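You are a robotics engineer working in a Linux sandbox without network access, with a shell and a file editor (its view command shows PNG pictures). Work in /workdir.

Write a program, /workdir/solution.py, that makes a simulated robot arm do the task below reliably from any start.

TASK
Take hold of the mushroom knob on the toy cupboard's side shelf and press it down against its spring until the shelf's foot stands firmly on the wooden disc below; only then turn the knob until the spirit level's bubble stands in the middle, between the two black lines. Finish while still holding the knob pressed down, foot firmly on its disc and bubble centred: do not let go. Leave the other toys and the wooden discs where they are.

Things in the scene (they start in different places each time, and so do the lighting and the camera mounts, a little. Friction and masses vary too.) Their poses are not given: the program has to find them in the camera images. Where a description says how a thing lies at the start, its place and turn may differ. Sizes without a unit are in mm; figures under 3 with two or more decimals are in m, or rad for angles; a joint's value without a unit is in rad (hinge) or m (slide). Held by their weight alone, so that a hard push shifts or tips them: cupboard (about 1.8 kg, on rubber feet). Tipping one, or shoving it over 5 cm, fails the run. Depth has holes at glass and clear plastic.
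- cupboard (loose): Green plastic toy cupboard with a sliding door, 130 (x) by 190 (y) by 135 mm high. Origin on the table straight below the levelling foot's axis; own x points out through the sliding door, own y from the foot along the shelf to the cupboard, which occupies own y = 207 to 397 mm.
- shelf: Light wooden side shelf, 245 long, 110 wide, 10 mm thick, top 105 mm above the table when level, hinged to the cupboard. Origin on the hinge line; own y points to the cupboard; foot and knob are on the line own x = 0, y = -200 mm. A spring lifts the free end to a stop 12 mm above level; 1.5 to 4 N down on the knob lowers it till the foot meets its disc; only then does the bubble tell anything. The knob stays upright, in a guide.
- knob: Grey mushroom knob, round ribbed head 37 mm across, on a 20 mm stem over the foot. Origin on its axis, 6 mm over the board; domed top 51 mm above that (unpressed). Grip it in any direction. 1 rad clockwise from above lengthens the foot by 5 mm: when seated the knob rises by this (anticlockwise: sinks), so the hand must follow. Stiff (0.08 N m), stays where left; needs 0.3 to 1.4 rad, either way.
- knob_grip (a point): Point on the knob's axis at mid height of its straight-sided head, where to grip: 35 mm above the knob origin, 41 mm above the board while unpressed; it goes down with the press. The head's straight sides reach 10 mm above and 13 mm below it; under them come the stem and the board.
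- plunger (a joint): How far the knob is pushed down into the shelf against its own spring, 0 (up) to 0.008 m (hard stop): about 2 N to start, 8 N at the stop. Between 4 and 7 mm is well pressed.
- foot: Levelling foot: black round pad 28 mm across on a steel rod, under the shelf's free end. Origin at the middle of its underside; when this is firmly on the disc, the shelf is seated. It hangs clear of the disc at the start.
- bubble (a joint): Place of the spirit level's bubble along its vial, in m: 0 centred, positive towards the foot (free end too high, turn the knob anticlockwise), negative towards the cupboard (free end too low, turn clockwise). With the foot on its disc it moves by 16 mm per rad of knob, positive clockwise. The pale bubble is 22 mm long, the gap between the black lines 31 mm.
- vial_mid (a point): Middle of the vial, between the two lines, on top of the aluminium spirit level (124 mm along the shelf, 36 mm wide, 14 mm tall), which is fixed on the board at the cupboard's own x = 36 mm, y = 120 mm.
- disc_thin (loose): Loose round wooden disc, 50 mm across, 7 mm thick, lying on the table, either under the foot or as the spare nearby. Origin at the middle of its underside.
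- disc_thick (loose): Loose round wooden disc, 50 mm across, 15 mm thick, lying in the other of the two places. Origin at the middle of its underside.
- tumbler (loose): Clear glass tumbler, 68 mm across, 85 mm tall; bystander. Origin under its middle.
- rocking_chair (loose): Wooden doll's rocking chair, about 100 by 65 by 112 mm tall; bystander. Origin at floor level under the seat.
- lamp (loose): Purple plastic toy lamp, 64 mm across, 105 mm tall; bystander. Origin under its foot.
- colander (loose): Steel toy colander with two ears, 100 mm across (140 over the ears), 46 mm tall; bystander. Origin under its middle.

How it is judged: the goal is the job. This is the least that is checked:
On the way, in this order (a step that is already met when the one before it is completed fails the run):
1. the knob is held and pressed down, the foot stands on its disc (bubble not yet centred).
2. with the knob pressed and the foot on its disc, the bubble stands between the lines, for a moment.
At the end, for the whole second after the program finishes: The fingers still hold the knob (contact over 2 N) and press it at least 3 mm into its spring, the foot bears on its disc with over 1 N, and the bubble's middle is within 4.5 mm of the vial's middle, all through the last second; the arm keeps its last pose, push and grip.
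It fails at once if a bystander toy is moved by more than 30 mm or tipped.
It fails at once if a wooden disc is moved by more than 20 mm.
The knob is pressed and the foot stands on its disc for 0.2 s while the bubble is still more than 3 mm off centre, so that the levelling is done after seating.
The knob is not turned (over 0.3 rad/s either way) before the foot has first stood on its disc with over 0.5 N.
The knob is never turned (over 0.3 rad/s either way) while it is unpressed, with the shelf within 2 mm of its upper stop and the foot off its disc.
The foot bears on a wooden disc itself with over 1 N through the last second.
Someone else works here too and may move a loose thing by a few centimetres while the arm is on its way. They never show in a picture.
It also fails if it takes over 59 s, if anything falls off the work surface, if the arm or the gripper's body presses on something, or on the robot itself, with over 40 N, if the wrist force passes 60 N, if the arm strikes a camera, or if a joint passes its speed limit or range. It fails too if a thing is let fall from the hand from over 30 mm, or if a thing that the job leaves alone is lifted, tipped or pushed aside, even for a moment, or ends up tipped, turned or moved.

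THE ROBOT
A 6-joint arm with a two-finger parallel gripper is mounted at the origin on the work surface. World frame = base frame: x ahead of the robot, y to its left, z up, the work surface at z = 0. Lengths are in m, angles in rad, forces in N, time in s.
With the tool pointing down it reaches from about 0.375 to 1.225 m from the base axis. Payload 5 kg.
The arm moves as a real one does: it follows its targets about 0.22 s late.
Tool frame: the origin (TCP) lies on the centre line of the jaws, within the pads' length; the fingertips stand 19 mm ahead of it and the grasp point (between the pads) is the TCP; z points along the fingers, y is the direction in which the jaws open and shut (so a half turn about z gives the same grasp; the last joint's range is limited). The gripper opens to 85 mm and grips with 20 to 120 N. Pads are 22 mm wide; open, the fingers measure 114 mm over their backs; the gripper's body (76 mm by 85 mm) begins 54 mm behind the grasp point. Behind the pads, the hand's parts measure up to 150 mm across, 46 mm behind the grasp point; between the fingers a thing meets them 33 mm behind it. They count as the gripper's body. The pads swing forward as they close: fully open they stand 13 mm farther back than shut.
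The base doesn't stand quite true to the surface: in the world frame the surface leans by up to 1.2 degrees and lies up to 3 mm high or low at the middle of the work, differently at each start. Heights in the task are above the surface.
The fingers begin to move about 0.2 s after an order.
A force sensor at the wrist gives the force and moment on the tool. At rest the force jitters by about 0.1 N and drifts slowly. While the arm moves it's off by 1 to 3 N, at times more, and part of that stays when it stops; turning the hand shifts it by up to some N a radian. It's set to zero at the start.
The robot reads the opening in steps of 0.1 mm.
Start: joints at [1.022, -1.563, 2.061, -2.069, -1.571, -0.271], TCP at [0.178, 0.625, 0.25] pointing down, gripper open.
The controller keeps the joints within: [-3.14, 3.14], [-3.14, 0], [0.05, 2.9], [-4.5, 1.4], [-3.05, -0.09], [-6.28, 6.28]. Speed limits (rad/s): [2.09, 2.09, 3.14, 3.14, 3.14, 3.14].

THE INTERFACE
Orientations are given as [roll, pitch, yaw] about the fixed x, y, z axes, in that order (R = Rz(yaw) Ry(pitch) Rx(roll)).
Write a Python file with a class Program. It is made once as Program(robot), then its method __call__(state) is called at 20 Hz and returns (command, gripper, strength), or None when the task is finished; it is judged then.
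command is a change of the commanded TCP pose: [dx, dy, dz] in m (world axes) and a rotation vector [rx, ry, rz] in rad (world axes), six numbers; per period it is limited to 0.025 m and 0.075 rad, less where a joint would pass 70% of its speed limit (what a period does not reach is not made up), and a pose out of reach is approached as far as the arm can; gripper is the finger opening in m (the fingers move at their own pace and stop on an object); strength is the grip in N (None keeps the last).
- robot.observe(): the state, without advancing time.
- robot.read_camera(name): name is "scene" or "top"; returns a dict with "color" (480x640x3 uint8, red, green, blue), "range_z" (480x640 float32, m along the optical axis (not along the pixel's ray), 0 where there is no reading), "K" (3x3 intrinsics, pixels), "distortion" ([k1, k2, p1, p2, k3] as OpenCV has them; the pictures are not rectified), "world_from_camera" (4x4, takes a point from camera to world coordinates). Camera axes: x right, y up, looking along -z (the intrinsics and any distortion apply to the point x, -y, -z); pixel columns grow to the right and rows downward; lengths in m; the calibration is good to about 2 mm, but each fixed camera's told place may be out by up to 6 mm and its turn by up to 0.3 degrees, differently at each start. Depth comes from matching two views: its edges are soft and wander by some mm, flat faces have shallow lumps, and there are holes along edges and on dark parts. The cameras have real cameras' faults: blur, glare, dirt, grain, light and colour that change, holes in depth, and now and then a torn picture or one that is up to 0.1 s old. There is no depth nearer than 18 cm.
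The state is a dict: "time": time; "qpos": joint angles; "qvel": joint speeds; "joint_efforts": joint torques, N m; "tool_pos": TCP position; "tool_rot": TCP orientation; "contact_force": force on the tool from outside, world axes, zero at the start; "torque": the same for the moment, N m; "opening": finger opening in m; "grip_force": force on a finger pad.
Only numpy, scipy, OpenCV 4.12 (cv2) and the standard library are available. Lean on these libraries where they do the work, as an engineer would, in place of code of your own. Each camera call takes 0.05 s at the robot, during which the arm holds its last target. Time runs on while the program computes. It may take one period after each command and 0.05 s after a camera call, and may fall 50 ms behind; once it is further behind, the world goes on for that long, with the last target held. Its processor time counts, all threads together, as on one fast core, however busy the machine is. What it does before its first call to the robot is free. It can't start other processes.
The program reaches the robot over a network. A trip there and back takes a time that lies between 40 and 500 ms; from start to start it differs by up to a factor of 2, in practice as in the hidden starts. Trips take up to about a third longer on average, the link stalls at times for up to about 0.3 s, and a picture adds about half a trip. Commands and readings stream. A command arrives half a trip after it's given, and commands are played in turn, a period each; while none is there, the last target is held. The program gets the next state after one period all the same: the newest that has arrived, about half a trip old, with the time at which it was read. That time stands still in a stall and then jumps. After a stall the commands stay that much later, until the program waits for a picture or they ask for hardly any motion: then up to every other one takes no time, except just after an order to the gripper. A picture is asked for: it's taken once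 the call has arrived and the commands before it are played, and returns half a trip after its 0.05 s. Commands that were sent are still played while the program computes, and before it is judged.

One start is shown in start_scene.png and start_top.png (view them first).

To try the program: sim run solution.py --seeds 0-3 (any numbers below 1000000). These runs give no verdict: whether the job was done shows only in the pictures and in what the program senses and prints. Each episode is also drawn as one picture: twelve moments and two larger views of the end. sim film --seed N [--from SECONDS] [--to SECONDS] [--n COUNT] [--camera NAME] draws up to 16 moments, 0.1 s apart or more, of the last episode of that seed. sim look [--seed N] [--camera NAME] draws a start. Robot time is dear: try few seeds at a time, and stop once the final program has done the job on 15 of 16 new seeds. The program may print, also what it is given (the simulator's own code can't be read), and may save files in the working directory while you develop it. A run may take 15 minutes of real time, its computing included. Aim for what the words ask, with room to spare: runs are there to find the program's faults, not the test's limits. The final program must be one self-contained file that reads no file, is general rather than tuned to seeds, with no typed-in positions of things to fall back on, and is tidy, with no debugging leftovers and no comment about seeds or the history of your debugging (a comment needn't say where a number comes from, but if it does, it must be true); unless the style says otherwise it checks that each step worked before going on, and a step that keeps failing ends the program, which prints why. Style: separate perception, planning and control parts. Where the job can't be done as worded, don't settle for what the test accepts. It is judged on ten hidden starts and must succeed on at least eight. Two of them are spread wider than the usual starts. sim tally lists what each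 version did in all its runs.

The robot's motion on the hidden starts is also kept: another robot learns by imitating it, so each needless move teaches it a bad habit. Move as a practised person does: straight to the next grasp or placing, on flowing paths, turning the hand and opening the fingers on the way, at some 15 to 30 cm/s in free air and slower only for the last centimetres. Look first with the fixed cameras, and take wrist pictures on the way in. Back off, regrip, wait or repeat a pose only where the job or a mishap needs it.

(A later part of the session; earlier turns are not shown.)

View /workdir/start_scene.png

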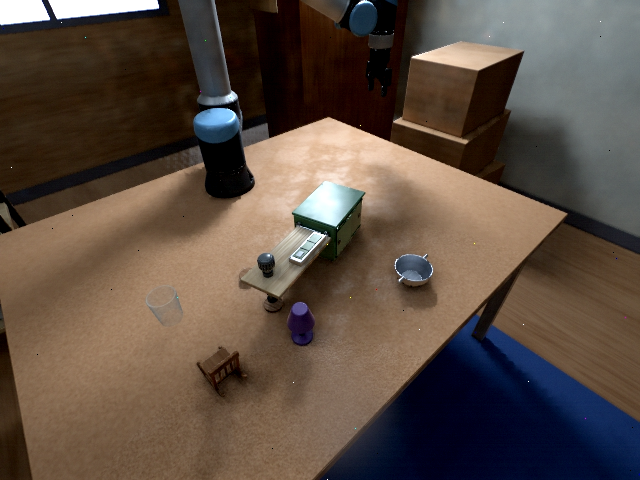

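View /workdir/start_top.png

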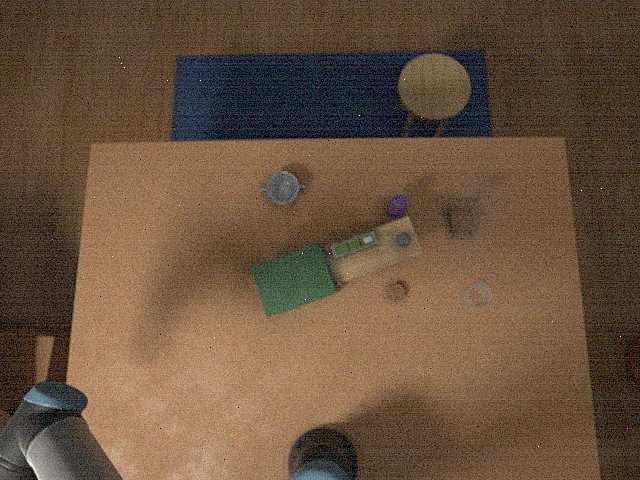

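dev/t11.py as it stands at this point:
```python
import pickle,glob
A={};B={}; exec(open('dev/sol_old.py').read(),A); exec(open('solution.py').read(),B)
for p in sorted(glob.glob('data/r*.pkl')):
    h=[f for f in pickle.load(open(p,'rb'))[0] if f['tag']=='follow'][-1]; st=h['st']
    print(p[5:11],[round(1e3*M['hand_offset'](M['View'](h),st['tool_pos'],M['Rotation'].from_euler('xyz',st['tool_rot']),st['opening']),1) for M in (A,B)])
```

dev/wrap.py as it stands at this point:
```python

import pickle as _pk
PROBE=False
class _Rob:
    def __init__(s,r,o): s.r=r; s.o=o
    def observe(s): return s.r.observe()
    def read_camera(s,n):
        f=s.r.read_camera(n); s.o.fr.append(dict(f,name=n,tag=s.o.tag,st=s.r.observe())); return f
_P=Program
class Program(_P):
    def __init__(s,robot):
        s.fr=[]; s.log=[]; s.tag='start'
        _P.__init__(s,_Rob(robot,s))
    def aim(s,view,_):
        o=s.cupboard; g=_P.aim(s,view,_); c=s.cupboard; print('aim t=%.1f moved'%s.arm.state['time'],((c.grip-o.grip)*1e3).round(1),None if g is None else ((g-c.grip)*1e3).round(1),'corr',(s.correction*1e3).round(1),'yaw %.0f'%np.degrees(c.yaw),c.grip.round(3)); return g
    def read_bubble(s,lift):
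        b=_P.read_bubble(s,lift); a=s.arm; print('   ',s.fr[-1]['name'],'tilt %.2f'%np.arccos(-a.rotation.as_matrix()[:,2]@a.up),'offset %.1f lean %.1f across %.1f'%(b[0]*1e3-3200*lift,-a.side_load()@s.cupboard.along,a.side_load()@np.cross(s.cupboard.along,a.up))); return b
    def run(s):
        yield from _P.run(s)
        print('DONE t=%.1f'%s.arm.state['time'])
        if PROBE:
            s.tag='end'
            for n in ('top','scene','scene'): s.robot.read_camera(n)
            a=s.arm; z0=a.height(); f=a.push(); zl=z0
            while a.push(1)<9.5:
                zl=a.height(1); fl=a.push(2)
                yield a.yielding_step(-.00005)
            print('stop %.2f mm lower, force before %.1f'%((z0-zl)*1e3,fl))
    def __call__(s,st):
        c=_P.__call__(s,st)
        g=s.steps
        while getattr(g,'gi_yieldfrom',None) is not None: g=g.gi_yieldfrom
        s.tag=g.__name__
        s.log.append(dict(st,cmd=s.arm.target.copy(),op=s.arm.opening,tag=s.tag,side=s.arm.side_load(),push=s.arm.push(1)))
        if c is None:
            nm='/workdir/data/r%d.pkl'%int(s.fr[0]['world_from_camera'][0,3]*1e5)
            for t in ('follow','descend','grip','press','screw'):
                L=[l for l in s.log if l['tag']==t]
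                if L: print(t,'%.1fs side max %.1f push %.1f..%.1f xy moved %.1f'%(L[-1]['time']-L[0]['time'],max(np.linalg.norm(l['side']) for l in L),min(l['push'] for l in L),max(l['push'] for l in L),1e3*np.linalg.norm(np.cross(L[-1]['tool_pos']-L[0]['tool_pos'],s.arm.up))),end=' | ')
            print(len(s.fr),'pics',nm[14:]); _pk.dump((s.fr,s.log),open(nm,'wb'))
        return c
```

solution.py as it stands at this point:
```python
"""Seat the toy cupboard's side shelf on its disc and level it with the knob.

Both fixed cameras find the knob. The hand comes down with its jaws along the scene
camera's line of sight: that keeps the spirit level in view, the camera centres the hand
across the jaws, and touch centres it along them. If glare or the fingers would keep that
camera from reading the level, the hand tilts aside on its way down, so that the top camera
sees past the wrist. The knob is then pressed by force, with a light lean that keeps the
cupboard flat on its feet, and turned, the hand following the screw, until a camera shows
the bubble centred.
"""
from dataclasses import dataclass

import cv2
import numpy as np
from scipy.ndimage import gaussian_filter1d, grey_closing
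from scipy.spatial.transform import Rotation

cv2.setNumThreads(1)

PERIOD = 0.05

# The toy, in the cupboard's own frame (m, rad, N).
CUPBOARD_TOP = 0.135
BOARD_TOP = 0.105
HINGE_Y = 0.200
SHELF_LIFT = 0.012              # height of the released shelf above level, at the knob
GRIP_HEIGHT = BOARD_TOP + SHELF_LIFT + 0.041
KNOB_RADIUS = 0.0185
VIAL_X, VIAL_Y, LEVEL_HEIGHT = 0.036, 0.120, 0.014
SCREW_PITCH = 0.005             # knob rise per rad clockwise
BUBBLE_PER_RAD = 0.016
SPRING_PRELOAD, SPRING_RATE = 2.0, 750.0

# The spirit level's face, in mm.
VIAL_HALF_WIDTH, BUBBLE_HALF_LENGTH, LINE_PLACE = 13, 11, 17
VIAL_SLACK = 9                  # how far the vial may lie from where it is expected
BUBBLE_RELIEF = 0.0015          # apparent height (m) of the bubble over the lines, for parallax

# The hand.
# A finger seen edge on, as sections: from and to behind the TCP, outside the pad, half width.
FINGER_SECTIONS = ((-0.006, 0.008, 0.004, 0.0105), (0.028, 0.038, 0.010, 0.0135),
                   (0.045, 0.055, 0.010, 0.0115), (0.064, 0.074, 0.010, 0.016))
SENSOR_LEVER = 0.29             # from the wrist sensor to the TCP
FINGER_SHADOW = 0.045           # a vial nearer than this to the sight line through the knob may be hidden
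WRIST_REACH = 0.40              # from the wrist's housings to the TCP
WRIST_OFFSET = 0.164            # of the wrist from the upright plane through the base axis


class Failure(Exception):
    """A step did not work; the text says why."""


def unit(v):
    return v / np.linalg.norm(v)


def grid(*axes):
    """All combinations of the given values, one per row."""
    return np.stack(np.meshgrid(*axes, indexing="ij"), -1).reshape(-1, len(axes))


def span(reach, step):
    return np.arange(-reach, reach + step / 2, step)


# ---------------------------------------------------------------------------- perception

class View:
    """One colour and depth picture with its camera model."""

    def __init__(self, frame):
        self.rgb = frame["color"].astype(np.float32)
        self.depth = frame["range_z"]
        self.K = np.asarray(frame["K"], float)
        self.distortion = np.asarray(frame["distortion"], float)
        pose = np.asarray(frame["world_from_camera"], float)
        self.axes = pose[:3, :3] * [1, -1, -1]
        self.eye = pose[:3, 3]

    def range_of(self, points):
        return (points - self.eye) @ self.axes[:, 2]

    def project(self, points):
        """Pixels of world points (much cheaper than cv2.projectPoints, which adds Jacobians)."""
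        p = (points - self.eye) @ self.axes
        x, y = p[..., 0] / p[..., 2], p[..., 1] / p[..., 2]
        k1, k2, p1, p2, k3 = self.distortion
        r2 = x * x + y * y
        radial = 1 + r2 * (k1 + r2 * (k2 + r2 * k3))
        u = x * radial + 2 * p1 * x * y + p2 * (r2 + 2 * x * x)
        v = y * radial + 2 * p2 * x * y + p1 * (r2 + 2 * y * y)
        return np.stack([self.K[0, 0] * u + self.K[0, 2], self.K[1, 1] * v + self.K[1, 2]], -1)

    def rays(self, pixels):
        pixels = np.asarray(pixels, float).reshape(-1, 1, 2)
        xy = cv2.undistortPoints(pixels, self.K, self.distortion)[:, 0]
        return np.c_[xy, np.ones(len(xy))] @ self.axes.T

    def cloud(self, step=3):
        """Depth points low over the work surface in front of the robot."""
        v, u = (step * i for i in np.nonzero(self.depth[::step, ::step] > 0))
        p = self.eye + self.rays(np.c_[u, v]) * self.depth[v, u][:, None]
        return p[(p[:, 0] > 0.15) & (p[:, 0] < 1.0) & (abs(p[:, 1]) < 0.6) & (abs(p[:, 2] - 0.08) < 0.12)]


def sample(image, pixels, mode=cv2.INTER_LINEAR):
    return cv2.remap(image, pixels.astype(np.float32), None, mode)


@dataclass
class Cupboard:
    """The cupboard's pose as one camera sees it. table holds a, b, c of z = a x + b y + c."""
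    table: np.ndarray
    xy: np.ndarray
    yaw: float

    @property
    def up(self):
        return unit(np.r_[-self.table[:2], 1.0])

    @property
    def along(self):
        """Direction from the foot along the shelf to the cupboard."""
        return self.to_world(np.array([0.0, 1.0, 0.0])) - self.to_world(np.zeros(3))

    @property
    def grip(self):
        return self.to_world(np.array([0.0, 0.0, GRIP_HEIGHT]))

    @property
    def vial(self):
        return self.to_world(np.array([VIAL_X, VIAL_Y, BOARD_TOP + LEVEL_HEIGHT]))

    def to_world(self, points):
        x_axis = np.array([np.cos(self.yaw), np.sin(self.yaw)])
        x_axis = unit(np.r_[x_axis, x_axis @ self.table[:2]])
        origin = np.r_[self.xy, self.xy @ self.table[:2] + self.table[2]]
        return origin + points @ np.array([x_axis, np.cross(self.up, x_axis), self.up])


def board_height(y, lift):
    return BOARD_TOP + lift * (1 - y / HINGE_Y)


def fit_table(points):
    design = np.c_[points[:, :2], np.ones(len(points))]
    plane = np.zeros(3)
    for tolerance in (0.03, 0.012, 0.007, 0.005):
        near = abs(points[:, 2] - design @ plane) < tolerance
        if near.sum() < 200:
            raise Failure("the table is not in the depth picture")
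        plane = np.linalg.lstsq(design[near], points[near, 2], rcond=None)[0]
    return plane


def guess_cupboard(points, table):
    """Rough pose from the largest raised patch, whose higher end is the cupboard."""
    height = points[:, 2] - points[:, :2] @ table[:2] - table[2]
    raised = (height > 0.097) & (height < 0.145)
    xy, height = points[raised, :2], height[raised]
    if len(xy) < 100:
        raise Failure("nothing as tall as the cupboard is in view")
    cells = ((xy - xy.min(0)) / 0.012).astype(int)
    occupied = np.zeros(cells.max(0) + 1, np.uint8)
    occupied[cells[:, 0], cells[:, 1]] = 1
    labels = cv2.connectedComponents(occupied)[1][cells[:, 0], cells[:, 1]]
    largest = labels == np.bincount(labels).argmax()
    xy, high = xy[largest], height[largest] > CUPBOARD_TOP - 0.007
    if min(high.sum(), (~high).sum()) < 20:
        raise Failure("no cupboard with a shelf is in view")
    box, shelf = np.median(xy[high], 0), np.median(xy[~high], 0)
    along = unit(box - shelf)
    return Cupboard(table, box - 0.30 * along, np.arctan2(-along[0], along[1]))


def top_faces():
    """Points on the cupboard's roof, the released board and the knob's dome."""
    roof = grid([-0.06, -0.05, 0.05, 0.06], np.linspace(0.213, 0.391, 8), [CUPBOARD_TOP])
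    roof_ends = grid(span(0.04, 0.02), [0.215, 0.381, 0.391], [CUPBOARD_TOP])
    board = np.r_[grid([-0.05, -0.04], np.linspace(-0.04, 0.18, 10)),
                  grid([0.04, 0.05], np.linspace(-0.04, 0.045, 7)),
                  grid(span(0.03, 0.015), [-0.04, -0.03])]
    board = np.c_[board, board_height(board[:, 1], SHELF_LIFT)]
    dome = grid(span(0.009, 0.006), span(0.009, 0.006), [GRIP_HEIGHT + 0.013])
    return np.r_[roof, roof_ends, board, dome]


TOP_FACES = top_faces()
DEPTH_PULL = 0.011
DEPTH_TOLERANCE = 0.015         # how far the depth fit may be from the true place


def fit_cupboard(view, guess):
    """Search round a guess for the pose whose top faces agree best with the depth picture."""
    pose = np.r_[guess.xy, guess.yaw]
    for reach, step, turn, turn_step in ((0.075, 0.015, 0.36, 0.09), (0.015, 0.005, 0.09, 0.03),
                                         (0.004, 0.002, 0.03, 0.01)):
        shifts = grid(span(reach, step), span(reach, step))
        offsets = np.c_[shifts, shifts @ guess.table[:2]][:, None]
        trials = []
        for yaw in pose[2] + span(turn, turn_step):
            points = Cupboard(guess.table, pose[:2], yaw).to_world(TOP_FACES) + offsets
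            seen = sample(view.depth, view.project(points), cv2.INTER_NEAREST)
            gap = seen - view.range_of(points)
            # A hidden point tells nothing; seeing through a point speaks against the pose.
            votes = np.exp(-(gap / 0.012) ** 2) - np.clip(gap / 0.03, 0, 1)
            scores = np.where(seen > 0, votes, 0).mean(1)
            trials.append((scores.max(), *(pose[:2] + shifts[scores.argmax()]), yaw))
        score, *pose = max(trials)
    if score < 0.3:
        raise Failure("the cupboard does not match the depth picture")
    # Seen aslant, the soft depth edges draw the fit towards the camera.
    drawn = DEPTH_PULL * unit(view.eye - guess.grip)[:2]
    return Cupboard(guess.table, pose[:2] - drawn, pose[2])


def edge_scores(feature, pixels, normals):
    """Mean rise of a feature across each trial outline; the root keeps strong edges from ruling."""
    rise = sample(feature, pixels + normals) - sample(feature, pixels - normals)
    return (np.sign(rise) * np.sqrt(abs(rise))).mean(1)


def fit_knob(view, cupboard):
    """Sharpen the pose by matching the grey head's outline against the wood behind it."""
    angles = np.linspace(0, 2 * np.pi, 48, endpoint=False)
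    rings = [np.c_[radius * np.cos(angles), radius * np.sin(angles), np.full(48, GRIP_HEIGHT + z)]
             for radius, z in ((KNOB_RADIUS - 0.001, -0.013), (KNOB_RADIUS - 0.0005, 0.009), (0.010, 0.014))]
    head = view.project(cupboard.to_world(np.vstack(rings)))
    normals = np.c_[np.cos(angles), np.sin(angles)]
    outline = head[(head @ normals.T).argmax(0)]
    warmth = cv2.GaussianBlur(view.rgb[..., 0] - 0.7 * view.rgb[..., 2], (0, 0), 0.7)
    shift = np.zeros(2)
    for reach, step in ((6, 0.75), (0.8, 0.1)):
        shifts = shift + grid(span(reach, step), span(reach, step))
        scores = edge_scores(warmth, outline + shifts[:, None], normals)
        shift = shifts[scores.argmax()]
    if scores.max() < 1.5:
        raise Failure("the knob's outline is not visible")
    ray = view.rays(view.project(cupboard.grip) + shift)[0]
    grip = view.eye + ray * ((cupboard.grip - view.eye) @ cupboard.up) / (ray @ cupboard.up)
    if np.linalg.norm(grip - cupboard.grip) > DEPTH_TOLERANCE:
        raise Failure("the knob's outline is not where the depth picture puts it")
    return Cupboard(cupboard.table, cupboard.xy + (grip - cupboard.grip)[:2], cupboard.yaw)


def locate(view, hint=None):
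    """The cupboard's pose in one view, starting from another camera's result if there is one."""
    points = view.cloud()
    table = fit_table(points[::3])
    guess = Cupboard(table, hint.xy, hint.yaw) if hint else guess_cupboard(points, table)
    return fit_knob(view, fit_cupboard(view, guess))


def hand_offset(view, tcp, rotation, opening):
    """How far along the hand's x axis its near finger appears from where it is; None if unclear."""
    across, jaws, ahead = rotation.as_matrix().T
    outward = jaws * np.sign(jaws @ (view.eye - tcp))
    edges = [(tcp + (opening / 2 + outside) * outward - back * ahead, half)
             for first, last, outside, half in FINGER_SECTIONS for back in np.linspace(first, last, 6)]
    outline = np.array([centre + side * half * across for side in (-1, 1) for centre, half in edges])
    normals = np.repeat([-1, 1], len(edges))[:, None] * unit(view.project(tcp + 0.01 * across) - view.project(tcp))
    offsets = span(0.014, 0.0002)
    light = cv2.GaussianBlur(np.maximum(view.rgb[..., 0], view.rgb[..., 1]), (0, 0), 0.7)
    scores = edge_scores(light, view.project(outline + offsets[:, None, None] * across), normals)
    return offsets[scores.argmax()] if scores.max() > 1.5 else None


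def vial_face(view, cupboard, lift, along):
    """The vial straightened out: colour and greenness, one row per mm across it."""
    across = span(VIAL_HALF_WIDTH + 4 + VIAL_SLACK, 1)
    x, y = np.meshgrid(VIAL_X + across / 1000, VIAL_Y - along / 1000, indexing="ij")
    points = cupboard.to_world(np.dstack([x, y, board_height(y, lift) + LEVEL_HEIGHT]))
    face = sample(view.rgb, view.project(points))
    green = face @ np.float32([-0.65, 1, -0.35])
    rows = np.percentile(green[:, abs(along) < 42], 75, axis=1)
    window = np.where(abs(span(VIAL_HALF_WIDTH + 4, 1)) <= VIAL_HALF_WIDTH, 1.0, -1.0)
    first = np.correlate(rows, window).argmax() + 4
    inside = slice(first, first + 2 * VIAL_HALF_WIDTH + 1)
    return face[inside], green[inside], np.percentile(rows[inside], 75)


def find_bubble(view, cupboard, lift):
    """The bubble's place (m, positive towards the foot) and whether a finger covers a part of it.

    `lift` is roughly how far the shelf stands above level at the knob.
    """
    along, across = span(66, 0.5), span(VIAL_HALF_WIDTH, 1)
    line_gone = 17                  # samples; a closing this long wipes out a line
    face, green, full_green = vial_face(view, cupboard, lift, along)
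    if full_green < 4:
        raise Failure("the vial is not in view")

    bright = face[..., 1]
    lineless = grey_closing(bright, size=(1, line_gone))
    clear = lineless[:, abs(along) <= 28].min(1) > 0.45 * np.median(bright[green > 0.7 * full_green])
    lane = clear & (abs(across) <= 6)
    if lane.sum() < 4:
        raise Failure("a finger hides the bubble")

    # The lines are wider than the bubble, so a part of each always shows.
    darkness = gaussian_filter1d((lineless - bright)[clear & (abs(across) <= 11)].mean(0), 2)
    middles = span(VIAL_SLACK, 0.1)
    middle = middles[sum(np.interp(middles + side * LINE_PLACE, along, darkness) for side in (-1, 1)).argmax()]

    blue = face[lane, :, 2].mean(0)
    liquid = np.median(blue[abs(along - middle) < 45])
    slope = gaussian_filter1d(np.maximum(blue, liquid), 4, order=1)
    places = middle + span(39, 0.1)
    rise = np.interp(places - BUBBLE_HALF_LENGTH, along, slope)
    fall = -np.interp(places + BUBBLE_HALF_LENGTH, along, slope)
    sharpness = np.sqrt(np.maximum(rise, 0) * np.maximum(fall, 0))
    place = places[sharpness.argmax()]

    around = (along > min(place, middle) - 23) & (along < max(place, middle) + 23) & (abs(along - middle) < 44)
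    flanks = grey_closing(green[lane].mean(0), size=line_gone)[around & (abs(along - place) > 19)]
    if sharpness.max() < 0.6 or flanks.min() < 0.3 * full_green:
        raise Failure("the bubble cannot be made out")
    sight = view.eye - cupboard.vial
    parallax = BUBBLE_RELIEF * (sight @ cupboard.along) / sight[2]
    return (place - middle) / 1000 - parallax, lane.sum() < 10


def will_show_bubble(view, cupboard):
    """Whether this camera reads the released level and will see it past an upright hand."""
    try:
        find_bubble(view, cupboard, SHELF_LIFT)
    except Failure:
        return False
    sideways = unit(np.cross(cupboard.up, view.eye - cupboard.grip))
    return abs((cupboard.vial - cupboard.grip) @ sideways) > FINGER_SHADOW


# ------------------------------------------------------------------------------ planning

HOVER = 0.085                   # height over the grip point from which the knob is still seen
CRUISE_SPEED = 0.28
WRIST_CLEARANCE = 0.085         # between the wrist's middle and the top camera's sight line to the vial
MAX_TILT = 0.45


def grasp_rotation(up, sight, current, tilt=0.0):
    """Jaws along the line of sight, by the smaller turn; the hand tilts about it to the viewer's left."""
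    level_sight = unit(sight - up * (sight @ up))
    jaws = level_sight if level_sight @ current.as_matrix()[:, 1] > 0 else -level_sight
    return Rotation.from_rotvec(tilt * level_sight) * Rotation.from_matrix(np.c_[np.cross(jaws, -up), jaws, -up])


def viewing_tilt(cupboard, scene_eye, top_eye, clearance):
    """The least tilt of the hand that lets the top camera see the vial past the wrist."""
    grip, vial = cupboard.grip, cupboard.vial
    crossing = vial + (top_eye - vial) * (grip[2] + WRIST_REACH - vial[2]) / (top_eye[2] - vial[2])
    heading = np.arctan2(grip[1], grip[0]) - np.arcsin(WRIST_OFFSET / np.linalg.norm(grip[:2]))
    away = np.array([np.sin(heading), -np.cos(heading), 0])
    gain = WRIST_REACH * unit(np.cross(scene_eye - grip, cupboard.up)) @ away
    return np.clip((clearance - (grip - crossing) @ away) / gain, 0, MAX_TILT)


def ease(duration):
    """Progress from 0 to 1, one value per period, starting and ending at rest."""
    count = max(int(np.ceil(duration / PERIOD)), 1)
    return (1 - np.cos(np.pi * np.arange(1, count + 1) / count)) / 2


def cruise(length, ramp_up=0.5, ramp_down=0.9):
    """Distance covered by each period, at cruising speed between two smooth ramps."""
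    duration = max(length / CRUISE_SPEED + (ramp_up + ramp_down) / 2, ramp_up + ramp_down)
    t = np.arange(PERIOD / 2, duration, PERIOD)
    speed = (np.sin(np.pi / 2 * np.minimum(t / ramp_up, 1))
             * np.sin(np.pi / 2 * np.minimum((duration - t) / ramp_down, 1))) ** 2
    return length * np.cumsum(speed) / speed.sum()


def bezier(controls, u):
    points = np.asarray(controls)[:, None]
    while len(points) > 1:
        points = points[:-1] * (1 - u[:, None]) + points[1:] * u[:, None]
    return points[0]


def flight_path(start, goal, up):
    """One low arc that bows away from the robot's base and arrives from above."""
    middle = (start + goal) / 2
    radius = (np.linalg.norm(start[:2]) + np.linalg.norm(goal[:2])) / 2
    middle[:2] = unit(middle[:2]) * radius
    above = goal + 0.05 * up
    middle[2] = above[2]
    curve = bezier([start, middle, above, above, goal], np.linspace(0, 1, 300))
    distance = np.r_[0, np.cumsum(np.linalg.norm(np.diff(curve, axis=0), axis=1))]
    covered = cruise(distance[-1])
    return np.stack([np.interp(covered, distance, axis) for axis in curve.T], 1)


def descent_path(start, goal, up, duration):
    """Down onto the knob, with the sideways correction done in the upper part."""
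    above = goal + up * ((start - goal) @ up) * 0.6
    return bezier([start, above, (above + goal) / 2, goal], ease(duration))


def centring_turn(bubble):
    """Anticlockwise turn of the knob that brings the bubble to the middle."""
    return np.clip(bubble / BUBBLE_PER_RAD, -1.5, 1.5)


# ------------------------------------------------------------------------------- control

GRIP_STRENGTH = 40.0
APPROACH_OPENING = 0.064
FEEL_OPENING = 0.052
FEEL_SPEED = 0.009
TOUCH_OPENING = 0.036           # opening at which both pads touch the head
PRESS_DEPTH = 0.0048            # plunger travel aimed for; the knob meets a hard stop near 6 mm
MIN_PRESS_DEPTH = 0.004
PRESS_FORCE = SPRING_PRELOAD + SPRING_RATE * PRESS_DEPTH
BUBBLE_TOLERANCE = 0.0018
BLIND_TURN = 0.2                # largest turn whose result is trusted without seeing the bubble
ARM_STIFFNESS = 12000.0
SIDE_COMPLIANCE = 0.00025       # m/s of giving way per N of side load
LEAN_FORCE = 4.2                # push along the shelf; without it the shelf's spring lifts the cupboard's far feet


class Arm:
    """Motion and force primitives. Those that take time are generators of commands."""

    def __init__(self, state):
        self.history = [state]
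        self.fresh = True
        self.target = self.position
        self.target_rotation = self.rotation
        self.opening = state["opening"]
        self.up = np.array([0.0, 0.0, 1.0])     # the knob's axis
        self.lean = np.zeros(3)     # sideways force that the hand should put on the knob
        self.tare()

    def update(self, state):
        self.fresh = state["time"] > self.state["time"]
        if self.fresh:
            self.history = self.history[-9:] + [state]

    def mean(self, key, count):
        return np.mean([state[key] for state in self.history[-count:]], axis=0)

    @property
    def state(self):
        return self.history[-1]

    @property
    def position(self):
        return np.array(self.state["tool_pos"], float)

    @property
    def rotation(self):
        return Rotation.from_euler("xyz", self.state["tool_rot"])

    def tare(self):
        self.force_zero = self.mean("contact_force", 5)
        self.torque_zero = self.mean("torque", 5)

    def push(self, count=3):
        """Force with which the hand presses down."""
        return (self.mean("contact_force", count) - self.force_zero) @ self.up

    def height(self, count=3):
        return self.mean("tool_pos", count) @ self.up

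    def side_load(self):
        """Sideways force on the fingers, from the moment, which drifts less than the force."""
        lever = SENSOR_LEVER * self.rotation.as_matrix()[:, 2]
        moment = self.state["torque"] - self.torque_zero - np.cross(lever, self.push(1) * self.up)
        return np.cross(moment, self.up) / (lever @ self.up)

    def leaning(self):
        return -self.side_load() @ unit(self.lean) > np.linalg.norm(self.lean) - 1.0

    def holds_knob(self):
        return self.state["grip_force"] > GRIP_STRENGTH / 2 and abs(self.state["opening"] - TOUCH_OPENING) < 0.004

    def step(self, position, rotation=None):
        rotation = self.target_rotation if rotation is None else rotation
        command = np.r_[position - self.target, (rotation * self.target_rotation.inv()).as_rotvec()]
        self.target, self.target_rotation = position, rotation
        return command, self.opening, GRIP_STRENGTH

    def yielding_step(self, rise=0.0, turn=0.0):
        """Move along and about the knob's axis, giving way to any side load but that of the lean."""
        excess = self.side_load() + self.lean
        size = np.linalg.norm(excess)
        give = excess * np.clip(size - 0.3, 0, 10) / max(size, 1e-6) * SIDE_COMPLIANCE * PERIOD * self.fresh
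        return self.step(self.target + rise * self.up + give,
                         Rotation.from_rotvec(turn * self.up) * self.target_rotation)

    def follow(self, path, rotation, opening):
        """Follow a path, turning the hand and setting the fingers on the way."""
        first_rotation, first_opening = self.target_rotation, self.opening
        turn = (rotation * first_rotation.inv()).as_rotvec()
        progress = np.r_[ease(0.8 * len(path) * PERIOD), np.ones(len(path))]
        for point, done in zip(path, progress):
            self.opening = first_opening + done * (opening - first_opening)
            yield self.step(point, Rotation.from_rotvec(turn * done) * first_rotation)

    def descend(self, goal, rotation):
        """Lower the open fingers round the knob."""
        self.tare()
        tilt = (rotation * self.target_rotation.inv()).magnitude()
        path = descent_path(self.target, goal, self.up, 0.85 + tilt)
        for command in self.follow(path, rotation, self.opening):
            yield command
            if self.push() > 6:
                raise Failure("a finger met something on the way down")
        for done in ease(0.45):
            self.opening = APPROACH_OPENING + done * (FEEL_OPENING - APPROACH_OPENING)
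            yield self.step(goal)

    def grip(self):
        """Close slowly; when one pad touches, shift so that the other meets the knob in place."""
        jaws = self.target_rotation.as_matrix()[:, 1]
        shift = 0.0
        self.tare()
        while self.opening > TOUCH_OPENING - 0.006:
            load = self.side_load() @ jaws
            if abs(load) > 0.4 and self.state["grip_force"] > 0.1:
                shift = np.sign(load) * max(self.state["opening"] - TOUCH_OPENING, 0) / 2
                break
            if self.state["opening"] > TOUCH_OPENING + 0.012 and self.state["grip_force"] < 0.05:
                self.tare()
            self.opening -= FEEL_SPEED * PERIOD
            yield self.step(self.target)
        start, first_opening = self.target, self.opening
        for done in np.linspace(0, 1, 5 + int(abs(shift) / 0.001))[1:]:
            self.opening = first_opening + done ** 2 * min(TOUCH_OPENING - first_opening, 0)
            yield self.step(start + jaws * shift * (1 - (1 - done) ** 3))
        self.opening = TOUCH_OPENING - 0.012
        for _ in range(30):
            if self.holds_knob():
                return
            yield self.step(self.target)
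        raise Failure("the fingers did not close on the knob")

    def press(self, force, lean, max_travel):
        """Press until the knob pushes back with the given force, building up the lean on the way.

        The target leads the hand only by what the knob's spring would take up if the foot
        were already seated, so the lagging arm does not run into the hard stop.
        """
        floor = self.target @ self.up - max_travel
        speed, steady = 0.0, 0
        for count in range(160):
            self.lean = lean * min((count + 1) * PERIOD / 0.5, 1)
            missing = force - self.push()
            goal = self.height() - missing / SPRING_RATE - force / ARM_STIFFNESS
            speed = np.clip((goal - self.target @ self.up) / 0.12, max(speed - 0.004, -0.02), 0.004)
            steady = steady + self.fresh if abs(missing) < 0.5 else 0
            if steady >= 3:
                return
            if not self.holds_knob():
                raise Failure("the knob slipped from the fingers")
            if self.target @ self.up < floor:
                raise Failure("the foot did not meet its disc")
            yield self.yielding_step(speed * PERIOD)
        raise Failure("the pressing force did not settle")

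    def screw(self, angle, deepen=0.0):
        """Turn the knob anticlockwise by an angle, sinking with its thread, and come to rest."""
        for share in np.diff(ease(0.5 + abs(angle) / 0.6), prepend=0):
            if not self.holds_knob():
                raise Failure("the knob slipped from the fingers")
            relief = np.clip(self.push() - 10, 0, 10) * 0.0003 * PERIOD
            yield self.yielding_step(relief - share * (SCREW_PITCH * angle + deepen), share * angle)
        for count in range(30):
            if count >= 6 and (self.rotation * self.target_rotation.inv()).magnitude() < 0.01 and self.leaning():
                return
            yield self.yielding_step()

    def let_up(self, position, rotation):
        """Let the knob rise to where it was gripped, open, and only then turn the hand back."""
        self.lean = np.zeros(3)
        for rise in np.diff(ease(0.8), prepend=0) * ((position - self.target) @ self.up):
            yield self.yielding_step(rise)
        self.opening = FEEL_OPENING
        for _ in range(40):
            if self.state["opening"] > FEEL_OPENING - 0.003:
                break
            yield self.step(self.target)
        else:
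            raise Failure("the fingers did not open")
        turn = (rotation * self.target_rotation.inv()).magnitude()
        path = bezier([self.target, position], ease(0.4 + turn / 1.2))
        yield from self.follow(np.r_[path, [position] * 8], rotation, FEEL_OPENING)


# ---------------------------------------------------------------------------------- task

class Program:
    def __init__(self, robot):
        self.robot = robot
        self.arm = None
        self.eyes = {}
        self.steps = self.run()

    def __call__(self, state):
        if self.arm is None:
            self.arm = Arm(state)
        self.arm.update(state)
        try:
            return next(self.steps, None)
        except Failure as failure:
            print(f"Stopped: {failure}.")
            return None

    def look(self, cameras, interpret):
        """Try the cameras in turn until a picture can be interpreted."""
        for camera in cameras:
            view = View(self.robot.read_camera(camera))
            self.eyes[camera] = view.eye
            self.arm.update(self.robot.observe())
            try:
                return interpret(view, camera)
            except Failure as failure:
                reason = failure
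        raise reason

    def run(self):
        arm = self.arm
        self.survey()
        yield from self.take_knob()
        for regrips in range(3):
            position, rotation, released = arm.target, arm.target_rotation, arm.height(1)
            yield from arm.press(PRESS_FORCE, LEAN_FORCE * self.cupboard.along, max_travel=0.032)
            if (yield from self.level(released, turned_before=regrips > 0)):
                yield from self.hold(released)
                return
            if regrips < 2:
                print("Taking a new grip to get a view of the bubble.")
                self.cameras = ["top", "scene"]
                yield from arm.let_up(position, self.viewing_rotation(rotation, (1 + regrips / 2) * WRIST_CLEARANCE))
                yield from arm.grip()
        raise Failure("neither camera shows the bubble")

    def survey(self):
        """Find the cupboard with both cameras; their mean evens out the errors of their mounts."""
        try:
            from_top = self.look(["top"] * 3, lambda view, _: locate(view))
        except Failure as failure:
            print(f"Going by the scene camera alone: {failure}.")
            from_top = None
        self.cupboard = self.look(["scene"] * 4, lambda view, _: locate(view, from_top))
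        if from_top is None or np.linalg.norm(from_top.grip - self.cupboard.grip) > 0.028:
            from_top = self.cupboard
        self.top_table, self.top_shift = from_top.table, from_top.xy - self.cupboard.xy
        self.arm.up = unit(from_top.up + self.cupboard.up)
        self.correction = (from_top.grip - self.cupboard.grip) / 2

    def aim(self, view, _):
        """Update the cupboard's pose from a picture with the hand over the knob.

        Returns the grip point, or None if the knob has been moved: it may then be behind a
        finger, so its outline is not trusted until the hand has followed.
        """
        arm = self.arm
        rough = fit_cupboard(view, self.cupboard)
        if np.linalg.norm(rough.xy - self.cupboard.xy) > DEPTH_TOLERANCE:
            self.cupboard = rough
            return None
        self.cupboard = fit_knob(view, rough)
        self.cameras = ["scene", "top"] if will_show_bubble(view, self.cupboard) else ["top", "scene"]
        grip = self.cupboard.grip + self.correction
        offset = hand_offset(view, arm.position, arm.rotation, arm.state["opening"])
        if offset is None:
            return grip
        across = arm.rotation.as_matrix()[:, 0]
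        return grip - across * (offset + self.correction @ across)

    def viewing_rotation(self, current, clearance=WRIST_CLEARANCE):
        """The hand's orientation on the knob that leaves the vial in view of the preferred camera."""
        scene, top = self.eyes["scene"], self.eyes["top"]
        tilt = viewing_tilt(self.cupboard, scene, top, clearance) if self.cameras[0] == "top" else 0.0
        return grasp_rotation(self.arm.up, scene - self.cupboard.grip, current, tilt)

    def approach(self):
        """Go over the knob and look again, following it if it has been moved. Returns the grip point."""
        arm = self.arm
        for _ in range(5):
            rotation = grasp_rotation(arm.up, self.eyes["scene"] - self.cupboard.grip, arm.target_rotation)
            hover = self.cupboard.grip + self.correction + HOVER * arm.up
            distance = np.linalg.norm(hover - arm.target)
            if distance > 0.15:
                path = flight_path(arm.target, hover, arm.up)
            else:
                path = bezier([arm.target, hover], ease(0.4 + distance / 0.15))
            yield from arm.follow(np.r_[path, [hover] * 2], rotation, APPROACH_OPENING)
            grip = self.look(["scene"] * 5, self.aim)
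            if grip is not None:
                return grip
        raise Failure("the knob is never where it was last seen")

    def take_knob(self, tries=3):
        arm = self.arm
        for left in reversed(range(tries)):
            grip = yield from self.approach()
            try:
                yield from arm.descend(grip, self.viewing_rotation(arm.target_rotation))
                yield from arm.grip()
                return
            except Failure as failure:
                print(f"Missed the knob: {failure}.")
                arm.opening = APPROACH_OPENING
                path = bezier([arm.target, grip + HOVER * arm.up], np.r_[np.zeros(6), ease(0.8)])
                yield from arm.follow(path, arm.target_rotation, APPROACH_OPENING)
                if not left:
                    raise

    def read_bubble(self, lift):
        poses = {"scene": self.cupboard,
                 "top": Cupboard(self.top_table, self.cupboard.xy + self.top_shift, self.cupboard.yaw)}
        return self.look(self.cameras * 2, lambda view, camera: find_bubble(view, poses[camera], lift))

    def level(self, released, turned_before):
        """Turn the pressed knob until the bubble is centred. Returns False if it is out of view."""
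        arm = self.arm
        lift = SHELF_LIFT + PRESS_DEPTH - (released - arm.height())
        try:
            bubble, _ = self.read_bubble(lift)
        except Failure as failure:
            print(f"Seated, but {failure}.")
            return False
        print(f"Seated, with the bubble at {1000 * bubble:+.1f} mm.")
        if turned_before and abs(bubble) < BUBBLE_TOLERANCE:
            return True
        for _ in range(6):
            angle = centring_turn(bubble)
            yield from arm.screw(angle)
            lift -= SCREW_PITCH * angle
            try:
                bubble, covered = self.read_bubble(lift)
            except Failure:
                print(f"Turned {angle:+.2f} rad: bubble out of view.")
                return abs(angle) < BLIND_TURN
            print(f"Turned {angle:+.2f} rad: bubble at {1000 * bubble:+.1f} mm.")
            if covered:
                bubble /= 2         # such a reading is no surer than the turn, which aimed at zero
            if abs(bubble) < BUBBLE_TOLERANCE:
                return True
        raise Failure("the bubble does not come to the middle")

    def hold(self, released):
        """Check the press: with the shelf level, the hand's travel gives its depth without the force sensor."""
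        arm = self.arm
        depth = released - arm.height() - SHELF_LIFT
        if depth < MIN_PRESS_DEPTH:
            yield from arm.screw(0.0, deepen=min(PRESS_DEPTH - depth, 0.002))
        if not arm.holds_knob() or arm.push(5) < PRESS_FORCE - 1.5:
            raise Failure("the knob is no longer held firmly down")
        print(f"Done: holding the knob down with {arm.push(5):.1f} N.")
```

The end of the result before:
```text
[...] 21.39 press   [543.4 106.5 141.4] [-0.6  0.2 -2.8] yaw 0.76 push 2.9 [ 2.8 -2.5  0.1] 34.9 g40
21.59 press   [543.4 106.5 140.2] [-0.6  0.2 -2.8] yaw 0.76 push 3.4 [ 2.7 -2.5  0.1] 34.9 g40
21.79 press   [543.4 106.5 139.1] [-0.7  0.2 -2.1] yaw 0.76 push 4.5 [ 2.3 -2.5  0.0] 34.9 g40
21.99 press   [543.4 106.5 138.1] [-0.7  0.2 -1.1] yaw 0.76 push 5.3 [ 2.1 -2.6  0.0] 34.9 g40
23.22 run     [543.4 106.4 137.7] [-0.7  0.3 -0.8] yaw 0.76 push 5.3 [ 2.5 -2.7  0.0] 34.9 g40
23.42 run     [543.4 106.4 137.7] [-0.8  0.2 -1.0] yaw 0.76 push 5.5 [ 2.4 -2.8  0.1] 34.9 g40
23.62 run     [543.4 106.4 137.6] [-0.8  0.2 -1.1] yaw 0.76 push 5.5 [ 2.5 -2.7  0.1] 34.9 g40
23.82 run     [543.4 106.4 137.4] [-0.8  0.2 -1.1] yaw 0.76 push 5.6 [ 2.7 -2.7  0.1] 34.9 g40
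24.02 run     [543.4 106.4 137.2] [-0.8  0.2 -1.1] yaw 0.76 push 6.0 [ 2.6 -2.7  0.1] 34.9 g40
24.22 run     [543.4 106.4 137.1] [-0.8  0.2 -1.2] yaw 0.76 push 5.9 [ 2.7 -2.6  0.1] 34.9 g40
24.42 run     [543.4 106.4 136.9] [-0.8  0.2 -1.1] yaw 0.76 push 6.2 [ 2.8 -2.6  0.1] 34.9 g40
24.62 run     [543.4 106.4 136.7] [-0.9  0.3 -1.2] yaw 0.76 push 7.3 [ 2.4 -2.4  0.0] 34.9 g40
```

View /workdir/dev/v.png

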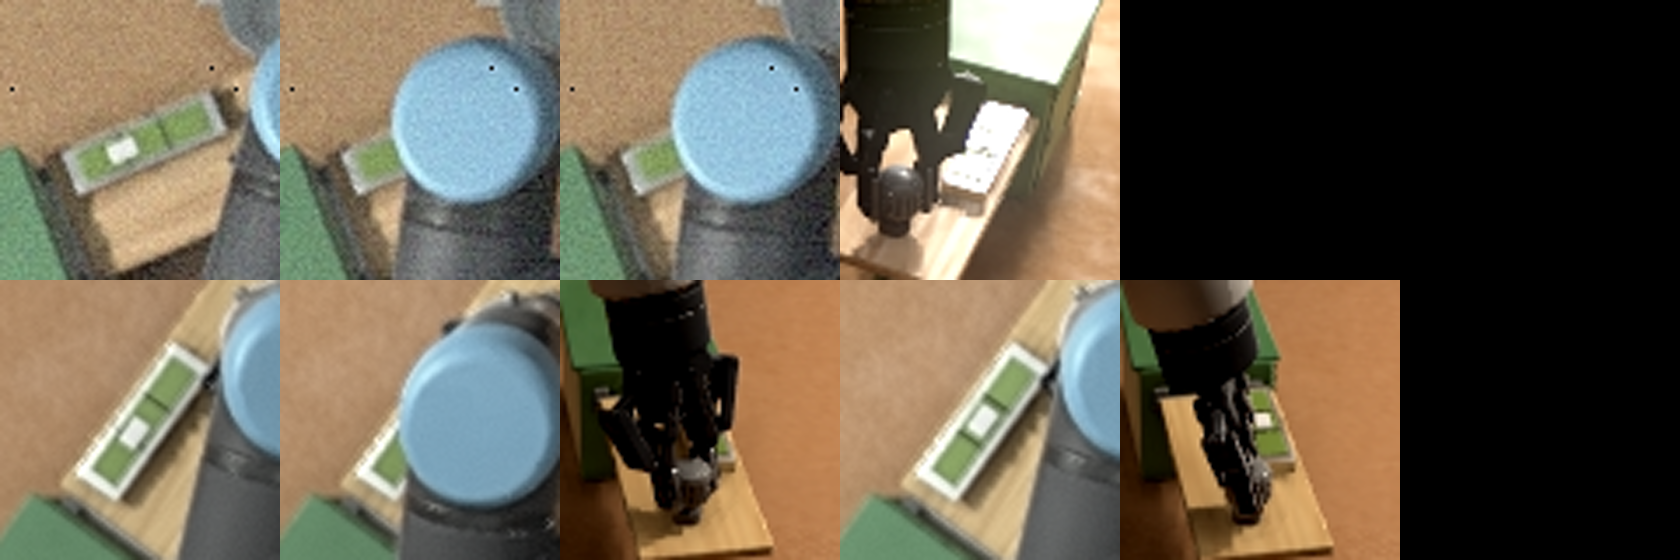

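```bash
cd /workdir && cp solution.py dev/v_tilt1.py && cat > dev/ed2.py <<'E'
s=open('solution.py').read()
def R(a,b):
    global s
    assert s.count(a)==1,(s.count(a),a); s=s.replace(a,b)
R('''    green = face @ np.float32([-0.65, 1, -0.35])
''','''    # Green against both the warm wood and the arm's blue caps.
    green = np.minimum(face @ np.float32([-0.65, 1, -0.35]), face[..., 1] - face[..., 2])
''')
R('''        self.torque_zero = self.mean("torque", 5)
''','''        self.torque_zero = self.rotation.inv().apply(self.mean("torque", 5))    # it turns with the hand
''')
R('''        lever = SENSOR_LEVER * self.rotation.as_matrix()[:, 2]
        moment = self.state["torque"] - self.torque_zero - np.cross(lever, self.push(1) * self.up)
''','''        axes = self.rotation.as_matrix()
        lever = SENSOR_LEVER * axes[:, 2]
        moment = self.state["torque"] - axes @ self.torque_zero - np.cross(lever, self.push(1) * self.up)
''')
open('solution.py','w').write(s)
E
python3 dev/ed2.py
cat > dev/g3.py <<'E'
import sys,glob,pickle,numpy as np
from scipy.spatial.transform import Rotation as Ro
A={};B={}; exec(open('dev/v_tilt1.py').read(),A); exec(open('solution.py').read(),B)
def rd(M,f,c,l):
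    try: b=M['find_bubble'](M['View'](f),c,l); return '%5.1f%s'%(b[0]*1e3,'c' if b[1] else ' ')
    except M['Failure']: return ' FAIL '
for p in sorted(glob.glob('data/r*.pkl')):
    fr,log=pickle.load(open(p,'rb'))
    k={'top':B['locate'](B['View'](fr[0]))}; k['scene']=B['locate'](B['View'](fr[1]),k['top'])
    z0=[l for l in log if l['tag']=='press'][0]['tool_pos'][2]
    o=[]
    for f in fr[3:]:
        l=.017-(z0-f['st']['tool_pos'][2])
        if l>.02: continue
        a,b=rd(A,f,k[f['name']],l),rd(B,f,k[f['name']],l)
        o.append(f['name'][0]+(b if a==b else '[%s->%s]'%(a,b)))
    g=[l for l in log if l['tag']=='grip'][3:10]
    print(p[5:11],'raw side %.1f'%(np.linalg.norm(np.mean([l['torque'][:2] for l in g],0))/.29),' '.join(o))
fr,log=pickle.load(open('data/r41012.pkl','rb'))
for l in log:
    if 15.7<l['time']<17.5 and int(l['time']*20)%4==0: print((Ro.from_euler('xyz',l['tool_rot']).inv().apply(l['torque'])/.29).round(2),(np.array(l['torque'])/.29).round(2))
E
python3 dev/g3.py
```

```text
r37769 raw side 0.1 s 14.6  s  2.6  s  1.1  t  0.9  s  1.1  s  1.1 
r38515 raw side 0.1 s -4.8  s  0.2 
r38687 raw side 0.1 s 14.4  s -0.1  t  0.4  s  0.4  s  0.4 
r38831 raw side 0.1 s 10.6  s -0.4  t -0.4  s  0.1  s  0.1 
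r39059 raw side 1.8 t-17.9  t[  1.6 -> FAIL ] t FAIL  s FAIL  s FAIL 
r39706 raw side 0.1 s-14.5  s  0.0  t -0.6  s  0.0  s  0.0 
r40540 raw side 0.0 s 12.0  s  3.5  s  2.5  t  2.7  s  2.7  s  2.8 
r40601 raw side 0.3 s 19.5  s FAIL  t FAIL  s FAIL  s  3.0  s -0.0 
r40788 raw side 0.0 s-11.4  s  0.6 
r40916 raw side 0.4 s 15.4  s  2.9  t FAIL  s  3.4  s  2.9 
r41012 raw side 1.9 t-11.4  t FAIL  s FAIL  t FAIL  s FAIL  t  0.1  t  0.1  s  0.8  s  1.3 
r41380 raw side 0.1 s-14.1  s -0.1 
r41756 raw side 0.1 s 11.5  s  0.5 
r42171 raw side 0.1 s  6.6  s  0.6 
r42349 raw side 0.1 s-14.0  s -0.5  t -0.9  s -0.5  s -0.5 
r42683 raw side 0.1 s -9.9  s  3.6  s -1.9  s  0.1 
r43574 raw side 0.1 s 14.7  s  0.7 
r43697 raw side 0.2 s-16.2  s  1.3c s -3.2c s  2.5c t FAIL  s  2.3c
r43855 raw side 0.1 s -8.8  s  1.2 
r43928 raw side 0.0 s 18.2  s  1.2 
r44102 raw side 0.1 s-12.6  s  2.4  t  2.6  s  2.4  s  2.4 
r44541 raw side 0.1 s -7.1  s -6.6  s -6.6  s -6.6  s -6.6  s -6.6  t -6.0  s  0.9  s  1.4  s  1.4  s  1.4  s  1.4  s  1.4  t  1.0 
[ 0.09 -1.83  0.1 ] [ 0.1   1.83 -0.09]
[ 0.13 -1.8   0.16] [ 0.15  1.8  -0.13]
[ 0.1  -1.85  0.11] [ 0.03  1.86 -0.09]
[ 0.13 -1.85  0.15] [-0.14  1.85 -0.13]
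[ 0.11 -1.82  0.19] [-0.44  1.77 -0.17]
[ 0.05 -1.78  0.16] [-0.79  1.6  -0.16]
[-0.01 -1.86  0.12] [-1.12  1.48 -0.14]
[ 0.04 -1.86  0.15] [-1.18  1.43 -0.16]
[ 0.05 -1.85  0.13] [-1.2   1.41 -0.14]
```

```bash
cd /workdir && (cat solution.py dev/wrap.py; echo 'def will_show_bubble(v,c): return True') > dev/w.py && sim run dev/w.py --seeds 1011 2>&1 | tail -20; (cat solution.py dev/wrap.py | sed 's/^PROBE=False/PROBE=True/;s/^WRIST_CLEARANCE = 0.085/WRIST_CLEARANCE = 0.13/'; echo 'def will_show_bubble(v,c): return False') > dev/w2.py && sim run dev/w2.py --seeds 1008,1010 2>&1 | tail -30
```

```text
seed 1011: ran (33.42 s, 0.28 s of it while the program computed)
  peaks (forces smoothed over 0.04 s; joint_speed as a share of its limit): {'wrist_N': 6.8, 'joint_speed': 0.43}
  printed:
    aim t=4.1 moved [0.  0.2 0. ] [ 2.3 -1.7 -3.9] corr [ 5.1  0.7 -3.9] yaw 27 [0.654 0.068 0.161]
    Seated, but the bubble cannot be made out.
    Taking a new grip to get a view of the bubble.
        top tilt 0.24 offset -0.5 lean 3.7 across -1.1
    Seated, with the bubble at -17.9 mm.
    Turned -1.12 rad: bubble out of view.
    Taking a new grip to get a view of the bubble.
        top tilt 0.38 offset -0.3 lean 3.8 across -1.2
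    Seated, with the bubble at +0.1 mm.
    Done: holding the knob down with 5.2 N.
    DONE t=31.8
    follow 26.9s side max 1.6 push -2.9..2.2 xy moved 735.1 | descend 1.5s side max 0.2 push -0.9..1.4 xy moved 3.8 | grip 23.7s side max 2.3 push -0.4..1.3 xy moved 0.5 | press 23.8s side max 4.3 push 0.5..5.7 xy moved 0.8 | screw 2.9s side max 4.2 push 4.4..6.7 xy moved 0.4 | 13 pics r39059.pkl
seed 1011 drawn, picture: /workdir/pics/film_69_1011.png
1 run
seed 1008: ran (15.23 s, 0.13 s of it while the program computed)
  peaks (forces smoothed over 0.04 s; joint_speed as a share of its limit): {'wrist_N': 16.11, 'joint_speed': 0.32}
  printed:
    aim t=4.5 moved [ 0.3 -0.3 -0. ] [ 1.7 -2.4 -5. ] corr [ 3.3  0.7 -5. ] yaw -8 [ 0.463 -0.123  0.162]
        top tilt 0.10 offset 1.4 lean 3.7 across -1.4
    Seated, with the bubble at +12.0 mm.
        top tilt 0.10 offset 1.4 lean 4.0 across 0.7
    Turned +0.75 rad: bubble at +0.0 mm.
    Done: holding the knob down with 5.7 N.
    DONE t=12.1
    stop 0.61 mm lower, force before 8.9
    follow 4.2s side max 0.6 push -1.8..2.4 xy moved 799.4 | descend 1.7s side max 0.7 push -0.1..1.8 xy moved 4.8 | grip 1.9s side max 2.0 push -0.6..1.7 xy moved 4.0 | press 1.7s side max 3.9 push 0.7..5.6 xy moved 0.4 | screw 2.3s side max 4.3 push 4.8..6.8 xy moved 0.0 | 8 pics r38143.pkl
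seed 1010: ran (16.08 s, 0.12 s of it while the program computed)
  peaks (forces smoothed over 0.04 s; joint_speed as a share of its limit): {'wrist_N': 15.29, 'joint_speed': 0.28}
  printed:
    aim t=4.5 moved [ 0.4 -0.6 -0. ] [ 2.2  1.3 -2.8] corr [ 1.4  0.1 -2.8] yaw 37 [ 0.528 -0.113  0.159]
        top tilt 0.20 offset 1.0 lean 3.3 across -0.3
    Seated, with the bubble at +15.0 mm.
        top tilt 0.20 offset 0.4 lean 4.9 across 0.7
    Turned +0.94 rad: bubble at -0.5 mm.
    Done: holding the knob down with 5.5 N.
    DONE t=12.8
    stop 0.93 mm lower, force before 8.9
    follow 4.2s side max 0.7 push -1.7..3.1 xy moved 815.1 | descend 1.6s side max 1.4 push -1.0..2.2 xy moved 1.3 | grip 2.0s side max 3.2 push -0.4..1.5 xy moved 3.4 | press 2.0s side max 3.1 push 1.2..5.5 xy moved 0.2 | screw 2.5s side max 5.3 push 4.6..6.4 xy moved 0.3 | 8 pics r40041.pkl
seed 1008 drawn, picture: /workdir/pics/film_71_1008.png
seed 1010 drawn, picture: /workdir/pics/film_71_1010.png
2 run
```

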